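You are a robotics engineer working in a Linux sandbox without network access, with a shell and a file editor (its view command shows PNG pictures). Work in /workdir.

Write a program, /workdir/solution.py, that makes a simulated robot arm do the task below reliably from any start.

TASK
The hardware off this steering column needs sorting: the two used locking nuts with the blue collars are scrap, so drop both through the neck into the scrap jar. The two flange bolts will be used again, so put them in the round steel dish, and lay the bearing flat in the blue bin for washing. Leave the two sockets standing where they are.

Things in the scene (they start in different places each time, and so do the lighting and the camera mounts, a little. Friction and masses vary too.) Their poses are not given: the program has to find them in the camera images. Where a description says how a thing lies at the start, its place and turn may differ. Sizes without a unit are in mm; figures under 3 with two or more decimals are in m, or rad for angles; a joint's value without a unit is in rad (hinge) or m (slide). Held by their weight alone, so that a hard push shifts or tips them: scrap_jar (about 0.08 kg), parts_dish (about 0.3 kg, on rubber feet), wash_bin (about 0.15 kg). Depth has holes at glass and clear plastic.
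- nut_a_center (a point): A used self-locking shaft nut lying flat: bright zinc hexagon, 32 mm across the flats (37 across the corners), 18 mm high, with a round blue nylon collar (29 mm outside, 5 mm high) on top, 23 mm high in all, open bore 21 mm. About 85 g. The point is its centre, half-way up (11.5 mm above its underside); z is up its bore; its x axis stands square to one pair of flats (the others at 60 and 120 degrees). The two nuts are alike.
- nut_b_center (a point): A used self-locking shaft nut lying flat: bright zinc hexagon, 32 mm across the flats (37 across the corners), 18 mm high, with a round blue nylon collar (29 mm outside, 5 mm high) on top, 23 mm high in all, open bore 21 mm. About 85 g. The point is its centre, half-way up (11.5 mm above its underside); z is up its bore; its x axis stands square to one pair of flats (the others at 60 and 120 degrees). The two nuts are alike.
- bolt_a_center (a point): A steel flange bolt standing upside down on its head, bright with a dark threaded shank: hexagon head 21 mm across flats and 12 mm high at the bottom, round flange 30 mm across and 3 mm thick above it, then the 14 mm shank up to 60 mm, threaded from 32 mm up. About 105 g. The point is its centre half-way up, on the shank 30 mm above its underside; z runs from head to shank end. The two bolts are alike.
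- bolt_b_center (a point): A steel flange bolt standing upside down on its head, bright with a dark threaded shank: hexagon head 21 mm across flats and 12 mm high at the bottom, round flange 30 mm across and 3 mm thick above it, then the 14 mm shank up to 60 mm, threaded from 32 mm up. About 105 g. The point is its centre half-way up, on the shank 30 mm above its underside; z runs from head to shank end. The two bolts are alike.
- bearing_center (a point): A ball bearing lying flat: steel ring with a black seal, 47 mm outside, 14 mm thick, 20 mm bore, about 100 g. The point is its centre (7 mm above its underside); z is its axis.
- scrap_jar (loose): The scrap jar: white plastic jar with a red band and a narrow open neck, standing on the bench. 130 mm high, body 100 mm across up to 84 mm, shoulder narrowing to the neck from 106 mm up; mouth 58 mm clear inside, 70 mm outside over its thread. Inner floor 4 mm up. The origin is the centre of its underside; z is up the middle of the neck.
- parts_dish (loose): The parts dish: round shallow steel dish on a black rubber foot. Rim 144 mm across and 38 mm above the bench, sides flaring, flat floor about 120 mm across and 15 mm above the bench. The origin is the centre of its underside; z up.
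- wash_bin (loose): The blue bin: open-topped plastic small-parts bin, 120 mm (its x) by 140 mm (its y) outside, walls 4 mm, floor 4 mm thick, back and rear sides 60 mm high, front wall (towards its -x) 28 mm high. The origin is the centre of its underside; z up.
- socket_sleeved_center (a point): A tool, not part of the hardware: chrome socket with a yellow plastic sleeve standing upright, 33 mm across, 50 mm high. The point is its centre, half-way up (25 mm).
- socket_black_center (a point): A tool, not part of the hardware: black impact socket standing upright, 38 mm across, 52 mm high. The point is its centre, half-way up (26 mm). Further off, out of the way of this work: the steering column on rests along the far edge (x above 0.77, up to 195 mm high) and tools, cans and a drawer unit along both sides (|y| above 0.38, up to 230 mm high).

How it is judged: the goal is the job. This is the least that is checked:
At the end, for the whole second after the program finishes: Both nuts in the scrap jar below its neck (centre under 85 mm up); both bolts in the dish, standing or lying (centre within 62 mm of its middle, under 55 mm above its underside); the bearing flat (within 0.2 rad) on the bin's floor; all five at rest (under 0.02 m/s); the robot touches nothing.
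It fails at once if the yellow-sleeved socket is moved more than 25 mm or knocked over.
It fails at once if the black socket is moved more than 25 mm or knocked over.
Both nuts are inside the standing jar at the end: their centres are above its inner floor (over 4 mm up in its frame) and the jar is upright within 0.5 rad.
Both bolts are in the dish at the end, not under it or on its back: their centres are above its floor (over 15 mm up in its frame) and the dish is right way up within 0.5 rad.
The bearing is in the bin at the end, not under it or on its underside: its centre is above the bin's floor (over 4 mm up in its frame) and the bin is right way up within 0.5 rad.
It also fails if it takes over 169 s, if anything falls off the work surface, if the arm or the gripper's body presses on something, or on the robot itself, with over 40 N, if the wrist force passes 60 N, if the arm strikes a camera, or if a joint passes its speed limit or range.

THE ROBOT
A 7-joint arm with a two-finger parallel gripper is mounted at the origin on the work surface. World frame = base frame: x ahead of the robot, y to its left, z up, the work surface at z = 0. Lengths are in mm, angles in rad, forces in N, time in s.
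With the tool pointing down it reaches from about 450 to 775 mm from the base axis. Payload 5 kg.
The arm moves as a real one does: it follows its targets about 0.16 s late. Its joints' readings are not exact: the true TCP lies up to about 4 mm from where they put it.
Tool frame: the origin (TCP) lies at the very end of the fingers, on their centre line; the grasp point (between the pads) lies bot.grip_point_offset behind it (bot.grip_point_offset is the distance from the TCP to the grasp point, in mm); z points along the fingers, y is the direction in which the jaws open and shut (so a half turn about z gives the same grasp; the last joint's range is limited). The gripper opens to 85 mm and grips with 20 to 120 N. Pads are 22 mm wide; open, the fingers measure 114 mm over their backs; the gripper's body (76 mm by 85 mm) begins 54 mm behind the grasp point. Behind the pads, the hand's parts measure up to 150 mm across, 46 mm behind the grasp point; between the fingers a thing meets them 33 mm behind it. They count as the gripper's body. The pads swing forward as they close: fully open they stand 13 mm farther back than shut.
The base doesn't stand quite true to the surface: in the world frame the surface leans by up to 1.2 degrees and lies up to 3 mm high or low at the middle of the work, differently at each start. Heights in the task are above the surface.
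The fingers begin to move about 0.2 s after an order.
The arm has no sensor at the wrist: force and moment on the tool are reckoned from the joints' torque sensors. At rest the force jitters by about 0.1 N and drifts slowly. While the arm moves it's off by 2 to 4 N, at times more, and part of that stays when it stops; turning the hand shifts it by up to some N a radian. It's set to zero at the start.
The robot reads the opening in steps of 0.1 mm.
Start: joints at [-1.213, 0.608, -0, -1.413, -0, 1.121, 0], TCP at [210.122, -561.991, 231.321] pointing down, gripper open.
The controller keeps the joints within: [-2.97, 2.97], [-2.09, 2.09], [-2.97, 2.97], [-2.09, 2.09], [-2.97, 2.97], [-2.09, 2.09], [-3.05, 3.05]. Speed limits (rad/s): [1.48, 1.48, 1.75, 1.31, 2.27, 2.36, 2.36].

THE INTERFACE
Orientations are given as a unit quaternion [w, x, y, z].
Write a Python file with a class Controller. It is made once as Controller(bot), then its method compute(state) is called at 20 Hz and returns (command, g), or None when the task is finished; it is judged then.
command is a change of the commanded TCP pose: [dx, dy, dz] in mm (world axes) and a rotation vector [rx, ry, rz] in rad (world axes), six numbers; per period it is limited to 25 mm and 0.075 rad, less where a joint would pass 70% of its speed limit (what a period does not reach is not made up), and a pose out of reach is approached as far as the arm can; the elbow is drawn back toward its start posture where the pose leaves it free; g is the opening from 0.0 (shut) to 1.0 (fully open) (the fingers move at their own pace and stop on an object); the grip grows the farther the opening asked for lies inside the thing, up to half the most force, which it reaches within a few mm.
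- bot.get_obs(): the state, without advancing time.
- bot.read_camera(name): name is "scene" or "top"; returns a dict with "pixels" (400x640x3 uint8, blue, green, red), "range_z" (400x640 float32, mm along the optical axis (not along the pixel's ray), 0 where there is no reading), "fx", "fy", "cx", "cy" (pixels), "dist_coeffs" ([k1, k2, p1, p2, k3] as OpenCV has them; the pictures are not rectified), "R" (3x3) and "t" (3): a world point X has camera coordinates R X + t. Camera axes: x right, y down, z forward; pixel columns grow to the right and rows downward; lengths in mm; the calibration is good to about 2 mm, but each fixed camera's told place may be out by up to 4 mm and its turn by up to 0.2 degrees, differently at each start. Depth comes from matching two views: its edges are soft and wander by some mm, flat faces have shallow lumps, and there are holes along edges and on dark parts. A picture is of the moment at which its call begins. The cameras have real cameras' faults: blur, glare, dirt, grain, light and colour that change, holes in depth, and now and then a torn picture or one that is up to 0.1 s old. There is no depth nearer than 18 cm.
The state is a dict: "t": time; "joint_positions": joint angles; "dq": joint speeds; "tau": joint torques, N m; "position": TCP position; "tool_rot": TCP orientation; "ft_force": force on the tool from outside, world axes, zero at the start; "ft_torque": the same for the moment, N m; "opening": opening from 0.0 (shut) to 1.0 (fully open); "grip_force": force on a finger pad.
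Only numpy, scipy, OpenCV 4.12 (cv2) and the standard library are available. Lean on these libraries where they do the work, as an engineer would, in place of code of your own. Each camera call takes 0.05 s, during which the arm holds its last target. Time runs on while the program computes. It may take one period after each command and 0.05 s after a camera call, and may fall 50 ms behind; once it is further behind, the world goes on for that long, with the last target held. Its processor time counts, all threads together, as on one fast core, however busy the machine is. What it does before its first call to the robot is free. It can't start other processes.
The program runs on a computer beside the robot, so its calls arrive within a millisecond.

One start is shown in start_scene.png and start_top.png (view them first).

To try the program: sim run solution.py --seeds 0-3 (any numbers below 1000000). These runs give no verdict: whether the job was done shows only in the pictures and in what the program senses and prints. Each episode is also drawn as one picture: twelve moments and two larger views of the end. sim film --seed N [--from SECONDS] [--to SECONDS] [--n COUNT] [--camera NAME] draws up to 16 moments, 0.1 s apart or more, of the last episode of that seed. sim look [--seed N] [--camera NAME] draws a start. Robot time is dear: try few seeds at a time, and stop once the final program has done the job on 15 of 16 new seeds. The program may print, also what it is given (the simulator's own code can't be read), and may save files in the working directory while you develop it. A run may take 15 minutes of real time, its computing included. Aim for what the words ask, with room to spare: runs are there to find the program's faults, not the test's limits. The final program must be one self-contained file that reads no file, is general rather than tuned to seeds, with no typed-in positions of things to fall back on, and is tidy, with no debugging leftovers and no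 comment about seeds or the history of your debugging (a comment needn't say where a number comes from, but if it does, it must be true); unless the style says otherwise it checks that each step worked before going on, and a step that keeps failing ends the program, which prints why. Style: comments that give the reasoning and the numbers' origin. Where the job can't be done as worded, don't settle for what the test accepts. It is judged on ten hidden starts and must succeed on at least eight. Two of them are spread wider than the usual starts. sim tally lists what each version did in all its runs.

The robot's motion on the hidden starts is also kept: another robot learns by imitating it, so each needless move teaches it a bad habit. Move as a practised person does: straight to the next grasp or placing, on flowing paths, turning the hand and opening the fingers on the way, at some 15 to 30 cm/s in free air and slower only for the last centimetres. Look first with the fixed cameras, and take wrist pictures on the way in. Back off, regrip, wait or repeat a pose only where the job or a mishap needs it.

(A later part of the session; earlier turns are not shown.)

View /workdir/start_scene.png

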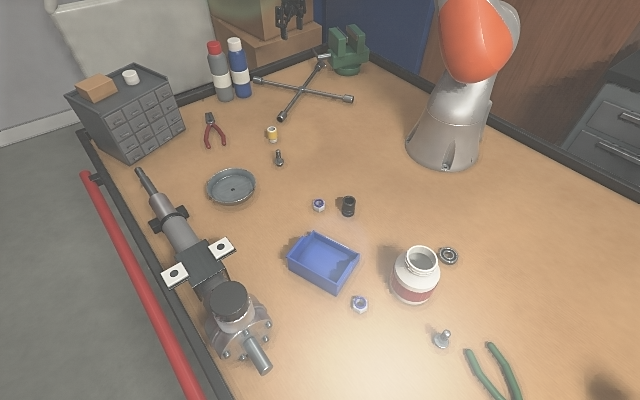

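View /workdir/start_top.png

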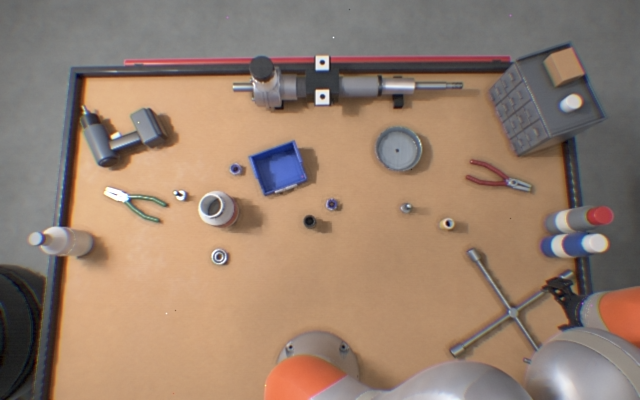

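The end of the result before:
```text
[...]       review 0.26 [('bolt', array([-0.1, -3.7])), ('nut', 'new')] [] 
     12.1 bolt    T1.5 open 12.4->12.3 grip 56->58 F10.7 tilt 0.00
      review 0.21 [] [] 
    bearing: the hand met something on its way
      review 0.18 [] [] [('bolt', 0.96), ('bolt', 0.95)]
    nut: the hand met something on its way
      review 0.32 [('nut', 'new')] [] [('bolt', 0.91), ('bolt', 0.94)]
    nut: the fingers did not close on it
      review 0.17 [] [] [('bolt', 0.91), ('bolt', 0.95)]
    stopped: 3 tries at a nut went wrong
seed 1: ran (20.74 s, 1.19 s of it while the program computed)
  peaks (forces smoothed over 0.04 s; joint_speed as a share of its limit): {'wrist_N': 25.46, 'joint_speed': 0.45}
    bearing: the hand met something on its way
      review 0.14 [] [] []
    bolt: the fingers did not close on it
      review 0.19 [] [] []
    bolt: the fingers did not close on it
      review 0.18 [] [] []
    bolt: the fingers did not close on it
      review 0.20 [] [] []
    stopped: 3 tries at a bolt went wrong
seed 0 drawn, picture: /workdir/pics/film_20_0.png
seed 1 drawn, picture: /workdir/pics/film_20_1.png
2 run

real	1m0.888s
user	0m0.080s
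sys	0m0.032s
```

```bash
cd /workdir; cat > lg.py <<'E'
import pickle,sys,numpy as np
np.set_printoptions(suppress=True,linewidth=200)
L,S,E=pickle.load(open('data/run%s.pkl'%sys.argv[1],'rb'))
for l in L:
    if float(sys.argv[2])<=l['t']<=float(sys.argv[3]): print('%.2f'%l['t'],np.round(l['sent'],1),np.round(l['cmd'][3:],2),np.round(l['position'],1),'F',np.round(l['ft_force'],1),'op %.1f g %.1f'%(l['opening']*85,l['grip_force']))
E
python3 lg.py 0 1.5 8; echo; python3 lg.py 1 1.5 10.5
```

View /workdir/pics/film_20_0.png

```text
1.54 [ 252.4 -494.5  222.6] [-1.2   0.   70.55] [ 225.9 -537.1  229.7] F [-1.9 -1.7 -0.7] op 85.0 g 0.0
1.59 [ 259.5 -483.2  219.6] [-1.19  0.   66.88] [ 232.  -527.7  228.5] F [-1.3  0.4 -0.1] op 84.8 g 0.0
1.64 [ 266.5 -471.9  216. ] [-1.19  0.   63.31] [ 238.6 -517.3  226.8] F [ 0.7 -0.3  0.1] op 81.8 g 0.0
1.69 [ 273.4 -460.8  212. ] [-1.19  0.   63.  ] [ 245.6 -506.5  224.7] F [-1.9 -0.5 -0.5] op 78.2 g 0.0
1.74 [ 280.3 -449.8  207.4] [-1.19  0.   63.  ] [ 252.6 -495.4  222.1] F [ 1.3  0.5 -0.7] op 74.5 g 0.0
1.79 [ 287.  -439.   202.2] [-1.18  0.   63.  ] [ 259.6 -484.3  219.1] F [-0.6  0.4 -0.8] op 70.8 g 0.0
1.84 [ 293.6 -428.4  196.4] [-1.18  0.   63.  ] [ 266.6 -473.1  215.5] F [-1.9  0.3 -0.5] op 67.2 g 0.0
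1.89 [ 300. -418.  190.] [-1.18  0.   63.  ] [ 273.5 -462.1  211.4] F [-0.  1.  0.] op 63.5 g 0.0
1.94 [ 306.3 -408.   183. ] [-1.17  0.   63.  ] [ 280.3 -451.1  206.8] F [-0.6  1.   0. ] op 63.0 g 0.0
1.99 [ 312.2 -398.4  175.2] [-1.17  0.   63.  ] [ 287.  -440.4  201.6] F [-0.8  0.2 -0.8] op 63.0 g 0.0
2.04 [ 317.9 -389.2  166.7] [-1.17  0.   63.  ] [ 293.6 -429.8  195.8] F [-0.4  0.9 -0.7] op 63.0 g 0.0
2.09 [ 323.3 -380.5  157.5] [-1.17  0.   63.  ] [ 299.9 -419.6  189.4] F [-1.1  1.2 -0.9] op 63.0 g 0.0
2.14 [ 328.3 -372.4  147.6] [-1.17  0.   63.  ] [ 306.1 -409.6  182.3] F [-0.5  1.  -0.7] op 63.0 g 0.0
2.19 [ 332.8 -364.9  137. ] [-1.16  0.   63.  ] [ 312.  -400.1  174.6] F [-0.3  0.1  1. ] op 63.0 g 0.0
2.24 [ 337.  -358.2  125.7] [-1.16  0.   63.  ] [ 317.7 -391.   166.1] F [-0.4  0.8  0.5] op 63.0 g 0.0
2.29 [ 340.6 -352.2  113.9] [-1.16  0.   63.  ] [ 323.  -382.3  156.9] F [-1.2  1.   0.3] op 63.0 g 0.0
2.34 [ 343.7 -347.1  101.5] [-1.16  0.   63.  ] [ 327.9 -374.3  147.1] F [-0.1  0.9 -1.3] op 63.0 g 0.0
2.39 [ 346.3 -342.7   88.7] [-1.16  0.   63.  ] [ 332.4 -366.9  136.5] F [-1.1  0.8  0. ] op 63.0 g 0.0
2.44 [ 348.4 -339.2   75.6] [-1.16  0.   63.  ] [ 336.5 -360.2  125.4] F [-0.2  1.2 -0.6] op 63.0 g 0.0
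2.49 [ 349.9 -336.5   62.3] [-1.16  0.   63.  ] [ 340.1 -354.3  113.7] F [-0.7  0.2 -1.4] op 63.0 g 0.0
2.54 [ 350.9 -334.7   50.4] [-1.16  0.   63.  ] [ 343.2 -349.1  101.5] F [-0.9  1.4 -0.3] op 63.0 g 0.0
2.59 [ 351.5 -333.7   40.4] [-1.16  0.   63.  ] [ 345.8 -344.7   88.9] F [-1.   1.6 -0.9] op 63.0 g 0.0
2.64 [ 351.8 -333.1   32.4] [-1.16  0.   63.  ] [ 347.9 -341.1   76.3] F [ 0.5  1.  -0. ] op 63.0 g 0.0
2.69 [ 351.9 -332.8   26. ] [-1.16  0.   63.  ] [ 349.4 -338.3   64.1] F [-1.7  0.1 -1.4] op 63.0 g 0.0
2.74 [ 352.  -332.6   20.9] [-1.16  0.   63.  ] [ 350.5 -336.3   53.1] F [-1.3  1.4 -1.4] op 63.0 g 0.0
2.79 [ 352.  -332.6   16.6] [-1.16  0.   63.  ] [ 351.1 -334.8   43.5] F [-0.8  0.8 -0.9] op 63.0 g 0.0
2.84 [ 352.  -332.5   13.3] [-1.16  0.   63.  ] [ 351.5 -333.9   35.4] F [-1.3  0.1 -2.1] op 63.0 g 0.0
2.89 [ 351.9 -332.5   10.7] [-1.16  0.   63.  ] [ 351.7 -333.3   28.6] F [-0.5  1.  -1.1] op 63.0 g 0.0
2.94 [ 351.9 -332.5    8.5] [-1.16  0.   63.  ] [ 351.8 -332.9   23.1] F [ 0.2  1.  -0.1] op 63.0 g 0.0
2.99 [ 351.9 -332.4    6.8] [-1.16  0.   63.  ] [ 351.9 -332.7   18.5] F [-1.3  1.1 -1.8] op 63.0 g 0.0
3.04 [ 351.9 -332.4    5.5] [-1.16  0.   63.  ] [ 351.9 -332.6   14.9] F [ 0.2  1.8 -0.5] op 63.0 g 0.0
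3.09 [ 351.9 -332.4    4.8] [-1.16  0.   63.  ] [ 351.9 -332.5   11.9] F [-0.8  0.7 -1.2] op 63.0 g 0.0
3.14 [ 351.9 -332.4    4.8] [-1.16  0.   63.  ] [ 351.9 -332.5    9.6] F [-1.3 -1.6 -1.3] op 63.0 g 0.0
3.19 [ 351.9 -332.4    4.8] [-1.16  0.   63.  ] [ 351.9 -332.4    7.7] F [-0.9 -0.3 -0.7] op 63.0 g 0.0
3.24 [ 351.9 -332.4    4.8] [-1.16  0.   26.  ] [ 351.9 -332.4    6.5] F [-0.8 -0.   0. ] op 63.0 g 0.0
3.29 [ 351.9 -332.4    4.8] [-1.16  0.   26.  ] [ 351.9 -332.4    5.7] F [-1.2  0.5  0.3] op 63.0 g 0.0
3.34 [ 351.9 -332.4    4.8] [-1.16  0.   26.  ] [ 351.9 -332.4    5.3] F [-1.5  0.5 -0.1] op 63.0 g 0.0
3.39 [ 351.9 -332.4    4.8] [-1.16  0.   26.  ] [ 351.9 -332.4    5.1] F [-1.6  0.2  0.2] op 63.0 g 0.0
3.44 [ 351.9 -332.4    4.8] [-1.16  0.   26.  ] [ 351.9 -332.4    4.9] F [-1.9  0.2  0. ] op 63.0 g 0.0
3.49 [ 351.9 -332.4    4.8] [-1.16  0.   26.  ] [ 351.9 -332.4    4.9] F [-2.3  0.6  0.2] op 57.2 g 0.0
3.54 [ 351.9 -332.4    4.8] [-1.16  0.   26.  ] [ 351.9 -332.4    4.8] F [-2.2  0.7  0.1] op 50.0 g 0.0
3.59 [ 351.9 -332.4    4.8] [-1.16  0.   26.  ] [ 351.9 -332.4    4.8] F [-0.1  1.6  1.1] op 42.4 g 0.8
3.64 [ 351.9 -332.4    5.9] [-1.16  0.   26.  ] [ 352.  -332.4    4.8] F [-4.3  1.1 15.7] op 35.1 g 23.9
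3.69 [ 351.9 -332.5    9.3] [-1.16  0.   26.  ] [ 352.  -332.5    5.1] F [-5.4  3.8 21.7] op 33.4 g 57.5
3.74 [ 352.  -332.5   14.9] [-1.16  0.   26.  ] [ 352.  -332.4    5.3] F [-3.9  2.5  8.9] op 33.3 g 58.6
3.79 [ 352.2 -332.5    4. ] [-1.16  0.   26.  ] [ 351.9 -332.4    5.9] F [-1.7  0.1 -2.4] op 33.2 g 59.6
3.84 [ 352.2 -332.5    5.8] [-1.16  0.   26.  ] [ 351.8 -332.3    7.9] F [-2.3  0.5 -0.8] op 33.2 g 59.6
3.89 [ 352.2 -332.5    8.3] [-1.16  0.   26.  ] [ 352.1 -332.6    8.9] F [-1.  -0.2  1. ] op 33.2 g 59.6
3.94 [ 352.2 -332.6   13.5] [-1.16  0.   26.  ] [ 352.2 -332.6    7.8] F [-2.2  0.9 -2.1] op 33.2 g 59.6
3.99 [ 352.2 -332.7   20.9] [-1.16  0.   26.  ] [ 352.1 -332.5    7.3] F [-2.2  1.  -2.3] op 33.2 g 59.6
4.04 [ 352.3 -332.8   30.4] [-1.16  0.   26.  ] [ 352.  -332.4    8.3] F [-1.8  1.4 -3.2] op 33.2 g 59.6
4.09 [ 352.3 -333.    42. ] [-1.16  0.   26.  ] [ 352.  -332.4   11.3] F [-1.1  1.4 -3.7] op 33.2 g 59.6
4.14 [ 352.3 -333.1   55.4] [-1.16  0.   26.  ] [ 352.1 -332.5   16.4] F [-1.   1.5 -3. ] op 33.2 g 59.6
4.19 [ 352.3 -333.3   69. ] [-1.16  0.   26.  ] [ 352.1 -332.6   23.6] F [-1.4  0.7 -3.8] op 33.2 g 59.6
4.24 [ 352.3 -333.5   82.5] [-1.16  0.   26.  ] [ 352.2 -332.8   32.9] F [-0.8 -0.5 -2.6] op 33.2 g 59.6
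4.29 [ 352.4 -333.7   95.9] [-1.16  0.   26.  ] [ 352.3 -333.1   43.9] F [-0.9  0.5 -2.8] op 33.2 g 59.6
4.34 [ 352.4 -333.8  107.5] [-1.16  0.   26.  ] [ 352.5 -333.3   56. ] F [-2.2 -0.  -3.4] op 33.2 g 59.6
4.39 [ 352.4 -333.9  117. ] [-1.16  0.   26.  ] [ 352.6 -333.6   68.8] F [-1.2  0.9 -2.2] op 33.2 g 59.6
4.44 [ 352.4 -334.   124.4] [-1.16  0.   26.  ] [ 352.7 -333.8   81.6] F [-0.6 -1.2 -1.2] op 33.2 g 59.6
4.49 [ 352.4 -334.1  129.6] [-1.16  0.   26.  ] [ 352.7 -334.    93.7] F [-0.1 -0.3 -0.1] op 33.2 g 59.6
4.54 [ 352.4 -334.1  132.1] [-1.16  0.   26.  ] [ 352.8 -334.2  104.5] F [-1.   1.5 -0.3] op 33.2 g 59.6
4.59 [ 352.4 -334.1  134. ] [-1.16  0.   26.  ] [ 352.7 -334.3  113.6] F [-1.8  0.3  0.3] op 33.2 g 59.6
4.64 [ 352.4 -334.1  134. ] [-1.16  0.   26.  ] [ 352.7 -334.3  120.8] F [-1.5 -0.6 -0.8] op 33.2 g 59.6
4.69 [ 352.4 -334.1  134. ] [-1.16  0.   26.  ] [ 352.7 -334.3  125.9] F [-0.8  0.9  0.5] op 33.2 g 59.6
4.74 [ 352.4 -334.1  134. ] [-1.16  0.   26.  ] [ 352.6 -334.3  129.4] F [-1.  0. -1.] op 33.2 g 59.6
4.79 [ 352.4 -334.1  134. ] [-1.16  0.   26.  ] [ 352.6 -334.2  131.5] F [-1.9  0.5 -1.7] op 33.2 g 59.6
4.84 [ 352.4 -334.1  134. ] [-1.16  0.   26.  ] [ 352.5 -334.2  132.6] F [-1.1  0.3 -1.2] op 33.2 g 59.6
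4.89 [ 352.6 -334.   135.1] [-1.16  0.   26.  ] [ 352.5 -334.2  133.2] F [-1.3  0.7 -2. ] op 33.2 g 59.6
5.20 [ 354.1 -332.9  137.7] [-1.16  0.   26.  ] [ 352.4 -334.1  133.9] F [-1.8  0.2 -2.3] op 33.2 g 59.6
5.25 [ 357.9 -330.2  140.7] [-1.15  0.   26.  ] [ 352.4 -334.1  134.1] F [-1.9 -0.3 -2.7] op 33.2 g 59.6
5.30 [ 363.7 -325.9  143.5] [-1.15  0.   26.  ] [ 352.7 -333.9  134.8] F [-1.3  0.5 -3.3] op 33.2 g 59.6
5.35 [ 371.5 -320.1  146. ] [-1.15  0.   27.43] [ 353.8 -333.1  136.4] F [-2.7  0.  -1.9] op 33.2 g 59.6
5.40 [ 381.2 -312.9  147.8] [-1.14  0.   30.52] [ 356.1 -331.4  138.4] F [-2.5 -1.2 -2.6] op 33.2 g 59.6
5.45 [ 392.3 -304.7  148.9] [-1.14  0.   34.06] [ 360.2 -328.5  140.8] F [-3.1 -0.6 -1.1] op 33.2 g 59.6
5.50 [ 403.5 -296.4  148.9] [-1.13  0.   37.63] [ 366.1 -324.3  143.2] F [-2.8 -0.6 -2. ] op 33.2 g 59.6
5.55 [ 414.6 -288.1  147.9] [-1.13  0.   40.  ] [ 373.8 -318.8  145.2] F [-2.6  1.1 -0.1] op 33.2 g 59.6
5.60 [ 425.7 -279.9  145.9] [-1.12  0.   40.  ] [ 383.  -312.2  146.8] F [-2.4  1.3 -0.2] op 33.2 g 59.6
5.65 [ 436.5 -271.8  142.8] [-1.12  0.   40.  ] [ 393.  -304.8  147.6] F [-2.3 -0.6 -0.2] op 33.2 g 59.6
5.70 [ 447.1 -263.8  138.6] [-1.11  0.   40.  ] [ 403.6 -297.1  147.5] F [-0.7  0.1 -1.7] op 34.2 g 36.6
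5.75 [ 457.3 -256.2  133. ] [-1.11  0.   40.  ] [ 414.4 -289.1  146.5] F [-1.3  1.1  0.5] op 37.4 g 0.0
5.80 [ 466.9 -249.   125.9] [-1.1  0.  40. ] [ 425.2 -281.1  144.5] F [-2.6  0.9  0.2] op 39.9 g 0.0
5.85 [ 475.6 -242.4  117.3] [-1.1  0.  40. ] [ 435.9 -273.2  141.4] F [-1.2  1.2 -0.1] op 40.0 g 0.0
5.90 [ 483.1 -236.7  107.1] [-1.1  0.  40. ] [ 446.3 -265.4  137.1] F [-3.  -0.8  1.4] op 40.0 g 0.0
5.95 [ 489.2 -232.    95.7] [-1.09  0.   40.  ] [ 456.3 -257.9  131.5] F [-0.6  1.   0.5] op 40.0 g 0.0
6.00 [ 493.7 -228.5   83.2] [-1.09  0.   40.  ] [ 465.6 -250.9  124.4] F [-0.2  1.7 -0.7] op 40.0 g 0.0
6.05 [ 496.4 -226.3   71.4] [-1.09  0.   40.  ] [ 474.  -244.5  115.9] F [-1.1  1.4  0.5] op 40.0 g 0.0
6.10 [ 497.7 -225.2   61.5] [-1.09  0.   40.  ] [ 481.2 -239.   106. ] F [-0.8  2.2  0.8] op 40.0 g 0.0
6.15 [ 498.3 -224.6   53.5] [-1.09  0.   40.  ] [ 487.1 -234.3   95.1] F [0.5 2.6 0.4] op 40.0 g 0.0
6.20 [ 498.4 -224.4   47. ] [-1.09  0.   40.  ] [ 491.4 -230.7   84.1] F [ 0.8  1.3 -1. ] op 40.0 g 0.0
6.25 [ 498.4 -224.4   41.9] [-1.09  0.   40.  ] [ 494.3 -228.2   73.6] F [-0.8  2.1 -1.2] op 40.0 g 0.0
6.30 [ 498.4 -224.3   37.7] [-1.09  0.   40.  ] [ 496.1 -226.6   64.2] F [-1.6  1.7 -1.2] op 40.0 g 0.0
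6.35 [ 498.4 -224.3   34.5] [-1.09  0.   40.  ] [ 497.2 -225.6   56.2] F [-0.7  0.8 -1. ] op 40.0 g 0.0
6.40 [ 498.4 -224.2   31.8] [-1.09  0.   40.  ] [ 497.7 -225.    49.6] F [-1.5  0.3 -1. ] op 40.0 g 0.0
6.45 [ 498.4 -224.2   29.7] [-1.09  0.   40.  ] [ 498.  -224.6   44.1] F [-1.6  1.2 -1. ] op 40.0 g 0.0
6.50 [ 498.4 -224.2   28. ] [-1.09  0.   40.  ] [ 498.2 -224.5   39.7] F [-2.3 -0.2 -0.7] op 40.0 g 0.0
6.55 [ 498.4 -224.2   26.8] [-1.09  0.   40.  ] [ 498.3 -224.3   36. ] F [-2.3  0.7 -1. ] op 40.0 g 0.0
6.60 [ 498.4 -224.2   26.2] [-1.09  0.   40.  ] [ 498.3 -224.3   33.1] F [-1.4  0.  -0.3] op 40.0 g 0.0
6.65 [ 498.4 -224.2   26.2] [-1.09  0.   40.  ] [ 498.3 -224.2   30.7] F [-1.3  0.8 -0.8] op 40.0 g 0.0
6.70 [ 498.4 -224.2   26.2] [-1.09  0.   40.  ] [ 498.3 -224.2   29. ] F [-0.9  1.8 -1.3] op 40.0 g 0.0
6.75 [ 498.4 -224.2   26.2] [-1.09  0.    8.  ] [ 498.3 -224.1   27.8] F [-2.   1.3 -1. ] op 40.0 g 0.0
6.80 [ 498.4 -224.2   26.2] [-1.09  0.    8.  ] [ 498.3 -224.1   27. ] F [-3.   1.2 -1.2] op 40.0 g 0.0
6.85 [ 498.4 -224.2   26.2] [-1.09  0.    8.  ] [ 498.4 -224.2   26.6] F [-2.4  1.2 -1.5] op 40.0 g 0.0
6.90 [ 498.4 -224.2   26.2] [-1.09  0.    8.  ] [ 498.4 -224.2   26.4] F [-2.5  1.4 -0.5] op 40.0 g 0.0
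6.95 [ 498.4 -224.2   26.2] [-1.09  0.    8.  ] [ 498.4 -224.2   26.3] F [-2.6  1.4 -0.5] op 40.0 g 0.0
7.00 [ 498.4 -224.2   26.2] [-1.09  0.    8.  ] [ 498.4 -224.2   26.3] F [-2.7  1.5 -0.9] op 34.1 g 0.0
7.05 [ 498.4 -224.2   26.2] [-1.09  0.    8.  ] [ 498.4 -224.2   26.2] F [-2.7  1.2 -0.9] op 26.7 g 0.0
7.10 [ 498.4 -224.2   26.2] [-1.09  0.    8.  ] [ 498.4 -224.2   26.2] F [-2.8  1.4 -0.9] op 19.3 g 0.1
7.15 [ 498.4 -224.2   27.3] [-1.09  0.    8.  ] [ 498.4 -224.2   26.2] F [-4.   2.   8.9] op 12.4 g 58.4
7.20 [ 498.4 -224.2   30.7] [-1.09  0.    8.  ] [ 498.4 -224.2   26.3] F [-2.8  1.9  2.5] op 12.4 g 58.3
7.25 [ 498.4 -224.2   36.2] [-1.09  0.    8.  ] [ 498.4 -224.2   26.4] F [-2.   1.1 -2.7] op 12.4 g 58.4
7.30 [ 498.6 -223.3   44. ] [-1.09  0.    8.  ] [ 498.3 -224.1   27.2] F [-1.6 -0.3 -3.2] op 12.4 g 58.4
7.35 [ 499.  -220.2   53.2] [-1.09  0.    8.  ] [ 498.2 -224.1   29.3] F [-1.6 -0.2 -3.2] op 12.4 g 58.4
7.40 [ 499.7 -214.7   62.6] [-1.09  0.    8.  ] [ 498.2 -224.    33.1] F [-1.3 -0.7 -3.3] op 12.4 g 58.4
7.45 [ 500.7 -206.5   71.8] [-1.09  0.    8.  ] [ 498.4 -223.3   38.7] F [-0.9 -1.8 -4.5] op 12.4 g 58.4
7.50 [ 502.  -195.8   80.5] [-1.09  0.    8.  ] [ 498.6 -221.4   45.8] F [-1.1  0.1 -1.7] op 12.4 g 58.4
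7.55 [ 503.4 -184.    87.8] [-1.09  0.    8.  ] [ 499.2 -217.7   53.9] F [-1.9 -0.4 -2.1] op 12.4 g 58.4
7.60 [ 504.9 -171.7   94. ] [-1.09  0.    8.  ] [ 500.1 -211.9   62.5] F [-0.5 -1.6 -1.9] op 12.4 g 58.4
7.65 [ 506.5 -158.9   99.3] [-1.09  0.    8.  ] [ 501.2 -203.9   71. ] F [-1.3 -1.9 -0.7] op 12.4 g 58.4
7.70 [ 508.1 -145.8  103.9] [-1.09  0.    8.  ] [ 502.6 -194.2   78.9] F [-1.3 -0.3 -1.9] op 12.4 g 58.4
7.75 [ 509.7 -132.5  107.9] [-1.09  0.    8.  ] [ 504.  -183.2   86. ] F [-0.9 -1.1 -0.8] op 12.4 g 58.4
7.80 [ 511.3 -119.1  111.3] [-1.09  0.    8.  ] [ 505.5 -171.4   92.3] F [-1.9 -0.9 -0.8] op 12.4 g 58.4
7.85 [ 512.9 -105.6  114.2] [-1.09  0.    8.  ] [ 507.1 -159.    97.8] F [-0.4 -0.1 -0.7] op 12.4 g 58.4
7.90 [514.6 -92.  116.7] [-1.09  0.    8.  ] [ 508.7 -146.2  102.5] F [-1.   0.6 -0.9] op 12.4 g 58.4
7.95 [516.2 -78.3 118.9] [-1.09  0.    8.  ] [ 510.2 -133.1  106.6] F [-2.9  0.5 -0.1] op 12.4 g 58.4
8.00 [517.9 -64.6 120.6] [-1.09  0.    8.  ] [ 511.9 -119.8  110.2] F [-2.2  0.7 -0.4] op 12.4 g 58.4

1.52 [ 259.  -496.8  224.3] [-1.41  0.   77.84] [ 228.5 -537.9  230.1] F [-0.  -0.2  0.1] op 85.0 g 0.0
1.57 [ 267.1 -485.8  221.7] [-1.44  0.   75.96] [ 235.5 -528.7  229.2] F [-0.7 -0.1 -0.1] op 85.0 g 0.0
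1.62 [ 275.3 -474.9  218.7] [-1.47  0.   74.1 ] [ 243.2 -518.7  227.8] F [-0.5 -0.8  0.7] op 83.5 g 0.0
1.68 [ 283.3 -464.1  215.2] [-1.5  0.  73. ] [ 251.1 -508.3  226. ] F [0.2 0.2 0.4] op 81.7 g 0.0
1.73 [ 291.3 -453.3  211.2] [-1.54  0.   73.  ] [ 259.1 -497.6  223.9] F [0.  0.4 0.4] op 79.8 g 0.0
1.77 [ 299.2 -442.8  206.7] [-1.57  0.   73.  ] [ 267.2 -486.8  221.3] F [-1.   0.4  0.1] op 77.9 g 0.0
1.82 [ 306.9 -432.3  201.7] [-1.6  0.  73. ] [ 275.3 -476.   218.2] F [-1.   0.   0.6] op 76.0 g 0.0
1.88 [ 314.5 -422.1  196. ] [-1.63  0.   73.  ] [ 283.3 -465.3  214.7] F [-0.4  0.3  0.8] op 74.2 g 0.0
1.93 [ 321.9 -412.1  189.8] [-1.66  0.   73.  ] [ 291.3 -454.6  210.7] F [0.  1.5 1.1] op 73.1 g 0.0
1.98 [ 329.1 -402.3  182.9] [-1.69  0.   73.  ] [ 299.1 -444.1  206.2] F [-1.   0.1  0.6] op 73.0 g 0.0
2.02 [ 336.  -392.9  175.3] [-1.72  0.   73.  ] [ 306.8 -433.7  201.1] F [0.3 0.1 0.7] op 73.0 g 0.0
2.08 [ 342.6 -383.9  167. ] [-1.74  0.   73.  ] [ 314.4 -423.5  195.5] F [-1.1 -0.1  0.2] op 73.0 g 0.0
2.12 [ 348.9 -375.3  157.9] [-1.77  0.   73.  ] [ 321.8 -413.5  189.2] F [-2.3 -0.1  0.6] op 73.0 g 0.0
2.17 [ 354.7 -367.3  148.1] [-1.79  0.   73.  ] [ 328.9 -403.8  182.3] F [-1.5 -0.  -0.4] op 73.0 g 0.0
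2.23 [ 360.1 -360.   137.6] [-1.81  0.   73.  ] [ 335.8 -394.5  174.7] F [-0.9  1.6  1. ] op 73.0 g 0.0
2.27 [ 364.9 -353.2  126.4] [-1.83  0.   73.  ] [ 342.3 -385.5  166.3] F [-2.2 -0.1  1.3] op 73.0 g 0.0
2.33 [ 369.2 -347.3  114.5] [-1.85  0.   73.  ] [ 348.5 -377.1  157.3] F [-2.1  0.1  0.3] op 73.0 g 0.0
2.38 [ 372.8 -342.1  102.1] [-1.87  0.   73.  ] [ 354.3 -369.1  147.6] F [-1.8  1.5  1. ] op 73.0 g 0.0
2.42 [ 375.9 -337.8   89.2] [-1.88  0.   73.  ] [ 359.6 -361.8  137.2] F [-2.4  0.2  1.1] op 73.0 g 0.0
2.48 [ 378.3 -334.3   75.9] [-1.89  0.   73.  ] [ 364.4 -355.2  126. ] F [-1.9  1.2  0. ] op 73.0 g 0.0
< truncated lines 147-155 >
....0 g 0.0
2.98 [ 381.9 -327.8    6.4] [-1.91  0.   73.  ] [ 381.8 -328.2   21.4] F [-2.7 -0.  -0.6] op 73.0 g 0.0
3.02 [ 381.8 -327.8    4.7] [-1.91  0.   73.  ] [ 381.9 -328.    16.7] F [-1.7  0.3  0.9] op 73.0 g 0.0
3.08 [ 381.8 -327.8    3.3] [-1.91  0.   73.  ] [ 381.9 -328.    13. ] F [-3.6  0.1 -0.1] op 73.0 g 0.0
3.12 [ 381.8 -327.8    2.6] [-1.91  0.   73.  ] [ 381.8 -327.9    9.9] F [-2.3  0.4 -0.9] op 73.0 g 0.0
3.17 [ 381.8 -327.8    2.6] [-1.91  0.   73.  ] [ 381.8 -327.9    7.5] F [-2.4 -0.3  0.2] op 73.0 g 0.0
3.23 [ 381.8 -327.8    2.6] [-1.91  0.   73.  ] [ 381.8 -327.8    5.6] F [-2.4  0.2  0.1] op 73.0 g 0.0
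3.27 [ 381.8 -327.8    2.6] [-1.91  0.   41.  ] [ 381.8 -327.8    4.3] F [-2.6 -0.2 -0.4] op 73.0 g 0.0
3.33 [ 381.8 -327.8    2.6] [-1.91  0.   41.  ] [ 381.8 -327.8    3.5] F [-3.4 -0.1  0.1] op 73.0 g 0.0
3.38 [ 381.8 -327.8    2.6] [-1.91  0.   41.  ] [ 381.8 -327.8    3.1] F [-3.6  0.4  0.1] op 73.0 g 0.0
3.42 [ 381.8 -327.8    2.6] [-1.91  0.   41.  ] [ 381.8 -327.8    2.9] F [-3.7  0.5  0.3] op 73.0 g 0.0
3.48 [ 381.8 -327.8    2.6] [-1.91  0.   41.  ] [ 381.8 -327.8    2.8] F [-3.4  0.3  0.8] op 73.0 g 0.0
3.52 [ 381.8 -327.8    2.6] [-1.91  0.   41.  ] [ 381.8 -327.8    2.7] F [-3.   0.6  0.3] op 67.3 g 0.0
3.58 [ 381.8 -327.8    2.6] [-1.91  0.   41.  ] [ 381.8 -327.8    2.7] F [-2.9  0.7  0.3] op 60.1 g 0.0
3.62 [ 381.8 -327.8    2.6] [-1.91  0.   41.  ] [ 381.9 -327.9    2.7] F [-3.3  1.1  0. ] op 52.8 g 0.1
3.67 [ 381.8 -327.8    3.8] [-1.91  0.   41.  ] [ 381.8 -327.9    2.7] F [-7.4  3.9 33.8] op 45.4 g 36.5
3.73 [ 381.9 -327.8    7.1] [-1.91  0.   41.  ] [ 381.9 -327.9    3. ] F [-6.9  4.7 24.8] op 44.5 g 57.2
3.77 [ 382.  -327.9    1.2] [-1.91  0.   41.  ] [ 381.8 -327.9    3.2] F [-5.7  3.6 12.5] op 44.4 g 58.9
3.83 [ 382.  -327.9    3.1] [-1.91  0.   41.  ] [ 381.8 -327.9    3.8] F [-3.2  1.5 -3.2] op 44.2 g 61.2
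3.88 [ 382.  -327.9    5.6] [-1.91  0.   41.  ] [ 381.9 -327.9    4.1] F [-3.2  0.6 -0.8] op 44.2 g 61.2
3.92 [ 382.1 -327.9   10.8] [-1.91  0.   41.  ] [ 381.9 -327.9    3.5] F [-2.6  0.6 -1.4] op 44.2 g 61.2
3.98 [ 382.3 -327.9   18.1] [-1.91  0.   41.  ] [ 381.9 -327.8    3.6] F [-3.   0.4 -2.2] op 44.2 g 61.2
4.03 [ 382.4 -328.    27.6] [-1.91  0.   41.  ] [ 381.9 -327.8    5.1] F [-4.3  0.  -3.3] op 44.2 g 61.2
4.08 [ 382.6 -328.    39.3] [-1.91  0.   41.  ] [ 381.9 -327.8    8.3] F [-2.9  1.6 -4.2] op 44.2 g 61.2
4.12 [ 382.8 -328.    52.6] [-1.91  0.   41.  ] [ 382.  -327.8   13.5] F [-2.9 -1.3 -3.3] op 44.2 g 61.2
4.17 [ 383.  -328.    66.2] [-1.91  0.   41.  ] [ 382.2 -327.8   20.8] F [-2.6 -0.1 -2.9] op 44.2 g 61.2
4.22 [ 383.3 -328.    79.8] [-1.91  0.   41.  ] [ 382.4 -327.9   30.1] F [-2.4  0.1 -3. ] op 44.2 g 61.2
4.28 [ 383.5 -328.1   93.1] [-1.91  0.   41.  ] [ 382.7 -328.    41.1] F [-2.4  0.2 -2.1] op 44.2 g 61.2
4.33 [ 383.7 -328.1  104.8] [-1.91  0.   41.  ] [ 383.  -328.1   53.2] F [-4.7  0.2 -2.1] op 44.2 g 61.2
4.38 [ 383.8 -328.1  114.3] [-1.91  0.   41.  ] [ 383.3 -328.2   66. ] F [-3.1 -0.5 -1.6] op 44.2 g 61.2
4.42 [ 384.  -328.1  121.6] [-1.91  0.   41.  ] [ 383.6 -328.3   78.8] F [-3.1 -1.9 -0.6] op 44.2 g 61.2
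4.47 [ 384.  -328.1  126.8] [-1.91  0.   41.  ] [ 383.9 -328.4   90.9] F [-3.3 -1.2 -0.5] op 44.2 g 61.2
4.53 [ 384.1 -328.1  129.3] [-1.91  0.   41.  ] [ 384.1 -328.4  101.7] F [-2.9  0.5 -1.3] op 44.2 g 61.2
4.58 [ 384.1 -328.1  131.2] [-1.91  0.   41.  ] [ 384.2 -328.4  110.8] F [-2.  -0.1  1.2] op 44.2 g 61.2
4.62 [ 384.1 -328.1  131.2] [-1.91  0.   41.  ] [ 384.3 -328.4  118. ] F [-2.6 -1.   0.5] op 44.2 g 61.2
4.67 [ 384.1 -328.1  131.2] [-1.91  0.   41.  ] [ 384.3 -328.3  123.2] F [-2.8  0.5  0.4] op 44.2 g 61.2
4.72 [ 384.1 -328.1  131.2] [-1.91  0.   41.  ] [ 384.2 -328.3  126.7] F [-3.   0.4 -0.8] op 44.2 g 61.2
4.78 [ 384.1 -328.1  131.2] [-1.91  0.   41.  ] [ 384.2 -328.3  128.7] F [-2.7  0.6  0.7] op 44.2 g 61.2
4.83 [ 384.1 -328.1  131.2] [-1.91  0.   41.  ] [ 384.2 -328.2  129.9] F [-2.2  0.4  0.1] op 44.2 g 61.2
4.88 [ 384.2 -328.   132.3] [-1.91  0.   41.  ] [ 384.2 -328.2  130.5] F [-2.  -0.6  0.2] op 44.2 g 61.2
5.12 [ 384.7 -326.4  135.1] [-1.91  0.   41.  ] [ 384.1 -328.1  131.1] F [-2.4 -0.8 -0.4] op 44.2 g 61.2
5.17 [ 386.  -322.2  138.3] [-1.91  0.   41.  ] [ 384.1 -328.1  131.3] F [-2.7 -0.7 -0.6] op 44.2 g 61.2
5.22 [ 388.1 -315.5  141.6] [-1.91  0.   41.  ] [ 384.2 -327.7  132.1] F [-2.4 -0.3 -1.3] op 44.2 g 61.2
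5.28 [ 390.7 -306.5  144.7] [-1.91  0.   41.  ] [ 384.5 -326.6  133.7] F [-2.7 -1.3 -2.1] op 44.2 g 61.2
5.33 [ 394.  -295.2  147.7] [-1.91  0.   41.  ] [ 385.3 -323.9  135.9] F [-3.6 -1.1 -1.3] op 44.2 g 61.2
5.38 [ 397.7 -282.3  150.5] [-1.91  0.   41.  ] [ 386.8 -319.4  138.7] F [-3.4 -2.3 -1. ] op 44.2 g 61.2
5.42 [ 401.3 -269.1  152.8] [-1.91  0.   40.92] [ 388.9 -312.7  141.6] F [-4.3 -2.5 -1.4] op 44.2 g 61.2
5.47 [ 404.9 -255.9  154.7] [-1.91  0.   40.83] [ 391.6 -303.9  144.5] F [-3.3 -1.9 -2. ] op 44.2 g 61.2
5.53 [ 408.4 -242.6  156.3] [-1.91  0.   40.74] [ 394.8 -293.3  147.3] F [-2.9 -1.1 -0.5] op 44.2 g 61.2
5.58 [ 411.7 -229.2  157.7] [-1.91  0.   40.65] [ 398.2 -281.6  149.9] F [-3.6 -1.8 -0.1] op 44.2 g 61.2
5.62 [ 415.  -215.8  158.8] [-1.92  0.   40.55] [ 401.8 -269.2  152.2] F [-4.  -1.  -0.5] op 44.2 g 61.2
5.67 [ 418.3 -202.4  159.7] [-1.92  0.   40.46] [ 405.3 -256.3  154.1] F [-2.8  0.9 -0.3] op 44.2 g 61.2
5.72 [ 421.4 -188.9  160.4] [-1.92  0.   40.37] [ 408.7 -243.2  155.8] F [-2.5  0.2  0.1] op 44.2 g 61.2
5.78 [ 424.4 -175.4  161. ] [-1.92  0.   40.28] [ 412.1 -230.   157.2] F [-2.8 -0.2 -1.3] op 44.2 g 61.2
5.83 [ 427.3 -161.9  161.3] [-1.92  0.   40.18] [ 415.4 -216.7  158.4] F [-2.8 -0.3 -1.4] op 44.2 g 61.2
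5.88 [ 430.2 -148.3  161.5] [-1.92  0.   40.09] [ 418.6 -203.3  159.3] F [-2.8  0.8 -0.9] op 44.2 g 61.2
5.92 [ 432.9 -134.7  161.4] [-1.92  0.   40.01] [ 421.7 -189.8  160.1] F [-3.7  0.7 -1.4] op 44.2 g 61.2
5.97 [ 435.6 -121.2  161.2] [-1.92  0.   40.  ] [ 424.8 -176.3  160.6] F [-4.8 -1.  -1.1] op 44.2 g 61.2
6.03 [ 438.1 -107.5  160.8] [-1.92  0.   40.  ] [ 427.7 -162.8  161. ] F [-1.7 -1.4 -0.5] op 44.2 g 61.2
6.08 [440.6 -93.9 160.3] [-1.92  0.   40.  ] [ 430.5 -149.3  161.2] F [-3.1 -0.5 -0.1] op 44.2 g 61.2
6.12 [443.  -80.3 159.5] [-1.92  0.   40.  ] [ 433.3 -135.8  161.2] F [-3.1  0.3 -1. ] op 44.2 g 61.2
6.17 [445.2 -66.7 158.5] [-1.92  0.   40.  ] [ 435.9 -122.2  161. ] F [-3.1 -0.3 -1.1] op 44.2 g 61.2
6.22 [447.4 -53.1 157.2] [-1.92  0.   40.  ] [ 438.5 -108.6  160.6] F [-3.1  0.2 -1.5] op 44.2 g 61.2
6.28 [449.5 -39.5 155.8] [-1.92  0.   40.  ] [441. -95. 160.] F [-2.9 -1.1 -2.4] op 44.2 g 61.2
6.33 [451.4 -25.9 154.1] [-1.93  0.   40.  ] [443.3 -81.4 159.2] F [-3.2 -0.1 -1.3] op 44.2 g 61.2
6.38 [453.3 -12.3 152.1] [-1.93  0.   40.  ] [445.6 -67.8 158.2] F [-3.9 -0.9 -1.2] op 44.2 g 61.2
6.42 [455.1   1.3 149.9] [-1.93  0.   40.  ] [447.8 -54.2 157. ] F [-2.5  0.8 -1.5] op 44.2 g 61.2
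6.47 [456.8  14.8 147.3] [-1.93  0.   40.  ] [449.9 -40.6 155.5] F [-0.8 -0.7 -2. ] op 44.2 g 61.2
6.53 [458.3  28.2 144.4] [-1.93  0.   40.  ] [451.8 -27.  153.8] F [-2.4 -0.4 -0.7] op 44.2 g 61.2
6.58 [459.8  41.6 141. ] [-1.93  0.   40.  ] [453.7 -13.5 151.8] F [-2.4 -0.2 -1.5] op 44.2 g 61.2
6.62 [461.1  54.8 137.3] [-1.93  0.   40.  ] [455.5   0.  149.5] F [-2.3 -1.1  0.6] op 44.2 g 61.2
6.67 [462.4  68.  133. ] [-1.93  0.   40.  ] [457.2  13.5 147. ] F [-3.3 -0.7 -0.8] op 44.2 g 61.2
6.72 [463.5  80.9 128.2] [-1.93  0.   40.  ] [458.7  26.9 144. ] F [-1.7 -0.9 -1.2] op 44.2 g 61.2
6.78 [464.5  93.6 122.7] [-1.93  0.   40.  ] [460.2  40.3 140.7] F [-2.7  0.7 -0.7] op 44.2 g 61.2
6.83 [465.4 105.9 116.5] [-1.93  0.   40.  ] [461.6  53.5 136.9] F [-3.7  0.5 -1.1] op 44.2 g 61.2
6.88 [466.2 117.7 109.4] [-1.93  0.   40.  ] [462.8  66.6 132.6] F [-3.  -1.  -0.5] op 44.2 g 61.2
6.92 [466.9 128.9 101.2] [-1.93  0.   40.  ] [464.   79.4 127.7] F [-1.1  0.3 -0.7] op 44.2 g 61.2
6.97 [467.4 139.   91.8] [-1.93  0.   40.  ] [465.   92.  122.2] F [-2.3  0.7 -0.1] op 44.2 g 61.2
7.03 [467.7 147.7  81.1] [-1.93  0.   40.  ] [465.9 104.2 115.9] F [-2.5 -0.  -0.2] op 44.2 g 61.2
7.08 [467.9 154.   70.4] [-1.93  0.   40.  ] [466.7 115.8 108.6] F [-4.   0.6 -1.3] op 44.2 g 61.2
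7.12 [467.9 157.7  60.9] [-1.93  0.   40.  ] [467.4 126.8 100.3] F [-3.2 -0.7  0.6] op 44.2 g 61.2
7.17 [467.9 159.7  53. ] [-1.93  0.   40.  ] [467.8 136.4  91.1] F [-3.4  0.7 -0.2] op 44.2 g 61.2
7.22 [467.9 160.6  46.5] [-1.93  0.   40.  ] [468.  144.4  81.3] F [-2.5  0.7 -1.6] op 44.2 g 61.2
7.28 [467.8 161.   41.2] [-1.93  0.   40.  ] [468.1 150.5  71.8] F [-2.1  1.6 -1.3] op 44.2 g 61.2
7.33 [467.7 161.   37. ] [-1.93  0.   40.  ] [468.  154.7  63. ] F [-3.3  0.9 -1.5] op 44.2 g 61.2
7.38 [467.7 161.   33.6] [-1.93  0.   40.  ] [468.1 157.5  55.5] F [-3.5 -0.9 -2.3] op 44.2 g 61.5
7.42 [467.6 161.   30.9] [-1.93  0.   40.  ] [467.9 159.   48.8] F [-4.  0. -2.] op 44.2 g 61.5
7.47 [467.6 161.   28.8] [-1.93  0.   40.  ] [467.7 159.9  43.3] F [-3.5 -0.  -2.1] op 44.2 g 61.5
7.53 [467.6 161.   27. ] [-1.93  0.   40.  ] [467.7 160.4  38.8] F [-3.9 -0.5 -0.8] op 44.2 g 61.5
7.58 [467.5 161.   25.6] [-1.93  0.   40.  ] [467.6 160.7  35.2] F [-3.  -0.2 -0.7] op 44.2 g 61.5
7.62 [467.5 161.   25. ] [-1.93  0.   40.  ] [467.6 160.8  32.2] F [-1.9 -0.6 -2.4] op 44.2 g 61.5
7.67 [467.5 161.   25. ] [-1.93  0.   40.  ] [467.5 160.9  29.8] F [-2.2 -0.3 -1.2] op 44.2 g 61.5
7.72 [467.5 161.   25. ] [-1.93  0.   40.  ] [467.5 161.   27.9] F [-2.  -0.3 -0.4] op 44.2 g 61.5
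7.78 [467.5 161.   25. ] [-1.93  0.    8.  ] [467.5 161.   26.6] F [-2.2 -0.1 -0. ] op 44.2 g 61.5
7.83 [467.5 161.   25. ] [-1.93  0.    8.  ] [467.5 161.   25.9] F [-2.8 -0.2 -0.3] op 44.2 g 61.5
7.88 [467.5 161.   25. ] [-1.93  0.    8.  ] [467.5 161.   25.5] F [-2.3 -0.3 -0.8] op 44.2 g 61.5
7.92 [467.5 161.   25. ] [-1.93  0.    8.  ] [467.5 161.   25.2] F [-2.8 -0.8 -0.6] op 44.2 g 61.5
7.97 [467.5 161.   25. ] [-1.93  0.    8.  ] [467.5 161.   25.1] F [-2.  -1.1 -0.2] op 44.2 g 61.5
8.03 [467.5 161.   25. ] [-1.93  0.    8.  ] [467.5 161.   25. ] F [-2.  -1.1 -0.2] op 44.2 g 61.5
8.07 [467.5 161.   25. ] [-1.93  0.    8.  ] [467.5 161.   25. ] F [-2.1 -0.9  0.1] op 44.2 g 61.5
8.12 [467.5 161.   25. ] [-1.93  0.    8.  ] [467.5 161.   25. ] F [-2.1 -1.   0.1] op 44.2 g 61.5
8.18 [467.5 161.   25. ] [-1.93  0.    8.  ] [467.5 161.   25. ] F [-2.  -0.9  0.2] op 44.2 g 61.5
8.22 [467.5 161.   25. ] [-1.93  0.    8.  ] [467.5 161.   25. ] F [-2.1 -0.9  0.1] op 44.2 g 61.5
8.28 [467.5 161.   25. ] [-1.93  0.    8.  ] [467.5 161.   25. ] F [-2.2 -0.9  0.1] op 44.2 g 61.5
8.32 [467.5 161.   25. ] [-1.93  0.    8.  ] [467.5 161.   25. ] F [-2.1 -0.9  0.1] op 44.2 g 61.5
8.38 [467.5 161.   25. ] [-1.93  0.    8.  ] [467.5 161.   25. ] F [-2.2 -0.9  0.2] op 44.2 g 61.5
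8.43 [467.5 161.   25. ] [-1.93  0.    8.  ] [467.5 161.   25. ] F [-2.2 -1.   0.1] op 44.2 g 61.5
8.47 [467.5 161.   25. ] [-1.93  0.    8.  ] [467.5 161.   25. ] F [-2.1 -0.9  0.1] op 44.2 g 61.5
8.53 [467.5 161.   25. ] [-1.93  0.    8.  ] [467.5 161.   25. ] F [-2.2 -0.9  0.1] op 44.2 g 61.5
8.57 [467.5 161.   25. ] [-1.93  0.    8.  ] [467.5 161.   25. ] F [-2.2 -1.   0.2] op 44.2 g 61.5
8.62 [467.5 161.   25. ] [-1.93  0.    8.  ] [467.5 161.   25. ] F [-2.2 -0.9  0.2] op 44.2 g 61.5
8.68 [467.5 161.   25. ] [-1.93  0.    8.  ] [467.5 161.   25. ] F [-2.2 -0.9  0.2] op 44.2 g 61.5
8.72 [467.5 161.   25. ] [-1.93  0.    8.  ] [467.5 161.   25. ] F [-2.2 -0.9  0.1] op 44.2 g 61.5
8.78 [467.5 161.   25. ] [-1.93  0.    8.  ] [467.5 161.   25. ] F [-2.3 -0.9  0.1] op 44.2 g 61.5
8.82 [467.5 161.   25. ] [-1.93  0.    8.  ] [467.5 161.   25. ] F [-2.3 -0.9  0.1] op 44.2 g 61.5
8.88 [467.5 161.   25. ] [-1.93  0.    8.  ] [467.5 161.   25. ] F [-2.3 -0.9  0.3] op 44.2 g 61.5
8.93 [467.5 161.   25. ] [-1.93  0.    8.  ] [467.5 161.   25. ] F [-2.3 -0.9  0.2] op 44.2 g 61.5
8.97 [467.5 161.   25. ] [-1.93  0.    8.  ] [467.5 161.   25. ] F [-2.4 -0.8  0.2] op 44.2 g 61.5
9.03 [467.5 161.   25. ] [-1.93  0.    8.  ] [467.5 161.   25. ] F [-2.3 -0.9  0.2] op 44.2 g 61.5
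9.07 [467.5 161.   25. ] [-1.93  0.    8.  ] [467.5 161.   25. ] F [-2.3 -0.9  0.2] op 44.2 g 61.5
9.12 [467.5 161.   25. ] [-1.93  0.    8.  ] [467.5 161.   25. ] F [-2.4 -0.9  0.2] op 44.2 g 61.5
9.18 [467.5 161.   25. ] [-1.93  0.    8.  ] [467.5 161.   25. ] F [-2.2 -1.   0.2] op 44.2 g 61.5
9.22 [467.5 161.   25. ] [-1.93  0.    8.  ] [467.5 161.   25. ] F [-2.2 -0.9  0.2] op 44.2 g 61.5
9.28 [467.5 161.   25. ] [-1.93  0.    8.  ] [467.5 161.   25. ] F [-2.3 -0.9  0.2] op 44.2 g 61.5
9.32 [467.5 161.   25. ] [-1.93  0.   40.  ] [467.5 161.   25. ] F [-2.3 -0.8  0.2] op 44.2 g 61.5
9.38 [467.5 161.   25. ] [-1.93  0.   40.  ] [467.5 161.   25. ] F [-2.3 -1.   0.2] op 44.2 g 61.5
9.43 [467.6 161.   26.8] [-1.93  0.   40.  ] [467.5 161.   25. ] F [-2.4 -0.9  0.2] op 44.2 g 61.5
9.47 [467.6 161.   29.1] [-1.93  0.   40.  ] [467.5 161.   25. ] F [-2.2 -0.9  0. ] op 44.2 g 61.5
9.53 [467.7 161.   34. ] [-1.93  0.   40.  ] [467.5 161.   25.2] F [-2.6 -0.2 -0.3] op 44.2 g 61.5
9.57 [467.8 161.   41. ] [-1.93  0.   40.  ] [467.4 161.   26.1] F [-2.2  0.4 -0.7] op 44.2 g 61.5
9.62 [467.9 161.   50. ] [-1.93  0.   40.  ] [467.4 161.   28. ] F [-2.5 -0.2 -1.2] op 44.2 g 61.5
9.68 [468.1 161.   61. ] [-1.93  0.   40.  ] [467.5 161.   31.3] F [-2.1  0.3 -3.5] op 44.2 g 61.5
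9.72 [468.3 160.9  73.8] [-1.93  0.   40.  ] [467.5 160.9  36.4] F [-3.2 -0.3 -2.3] op 44.2 g 61.5
9.78 [468.5 160.9  87. ] [-1.93  0.   40.  ] [467.7 161.   43.4] F [-5.3 -0.7 -3.2] op 44.2 g 61.5
9.82 [468.8 160.9 100.2] [-1.93  0.   40.  ] [467.9 161.   52.3] F [-2.  -0.4 -3.3] op 44.2 g 61.5
9.88 [469.  160.9 113. ] [-1.93  0.   40.  ] [468.2 161.   62.8] F [-4.4  0.4 -3.1] op 44.2 g 61.5
9.93 [469.2 160.9 124. ] [-1.93  0.   40.  ] [468.5 161.   74.5] F [-2.9 -0.8 -1.9] op 44.2 g 61.5
9.97 [469.3 160.8 133. ] [-1.93  0.   40.  ] [468.9 161.   86.9] F [-4.  -0.2 -1.4] op 44.2 g 61.5
10.03 [469.4 160.8 140. ] [-1.93  0.   40.  ] [469.2 161.   99.2] F [-2.9 -0.2  0.1] op 44.2 g 61.5
10.07 [469.5 160.8 144.9] [-1.93  0.   40.  ] [469.4 161.  110.8] F [-2.3 -0.7  0.2] op 44.2 g 61.5
10.12 [469.5 160.8 147.3] [-1.93  0.   40.  ] [469.6 161.  121.1] F [-2.9 -0.8  1. ] op 44.2 g 61.5
10.18 [469.6 160.8 149.1] [-1.93  0.   40.  ] [469.7 161.  129.7] F [-1.2 -0.   0. ] op 44.2 g 61.5
10.22 [469.6 160.8 149.1] [-1.93  0.   40.  ] [469.8 160.9 136.5] F [-3.9 -0.5 -1.2] op 44.2 g 61.5
10.28 [469.6 160.8 149.1] [-1.93  0.   40.  ] [469.8 160.9 141.4] F [-2.9 -0.9  0.3] op 44.2 g 61.5
10.32 [469.6 160.8 149.1] [-1.93  0.   40.  ] [469.7 160.9 144.7] F [-3.4 -0.6  1.1] op 44.2 g 61.5
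10.38 [469.6 160.8 149.1] [-1.93  0.   40.  ] [469.7 160.9 146.7] F [-2.5 -0.7 -0.2] op 44.2 g 61.5
10.43 [469.6 160.8 149.1] [-1.93  0.   40.  ] [469.7 160.8 147.8] F [-2.8 -0.1 -0.1] op 44.2 g 61.5
10.47 [469.6 160.8 150.1] [-1.93  0.   40.  ] [469.6 160.8 148.4] F [-2.   0.6 -0.3] op 44.2 g 61.5
```

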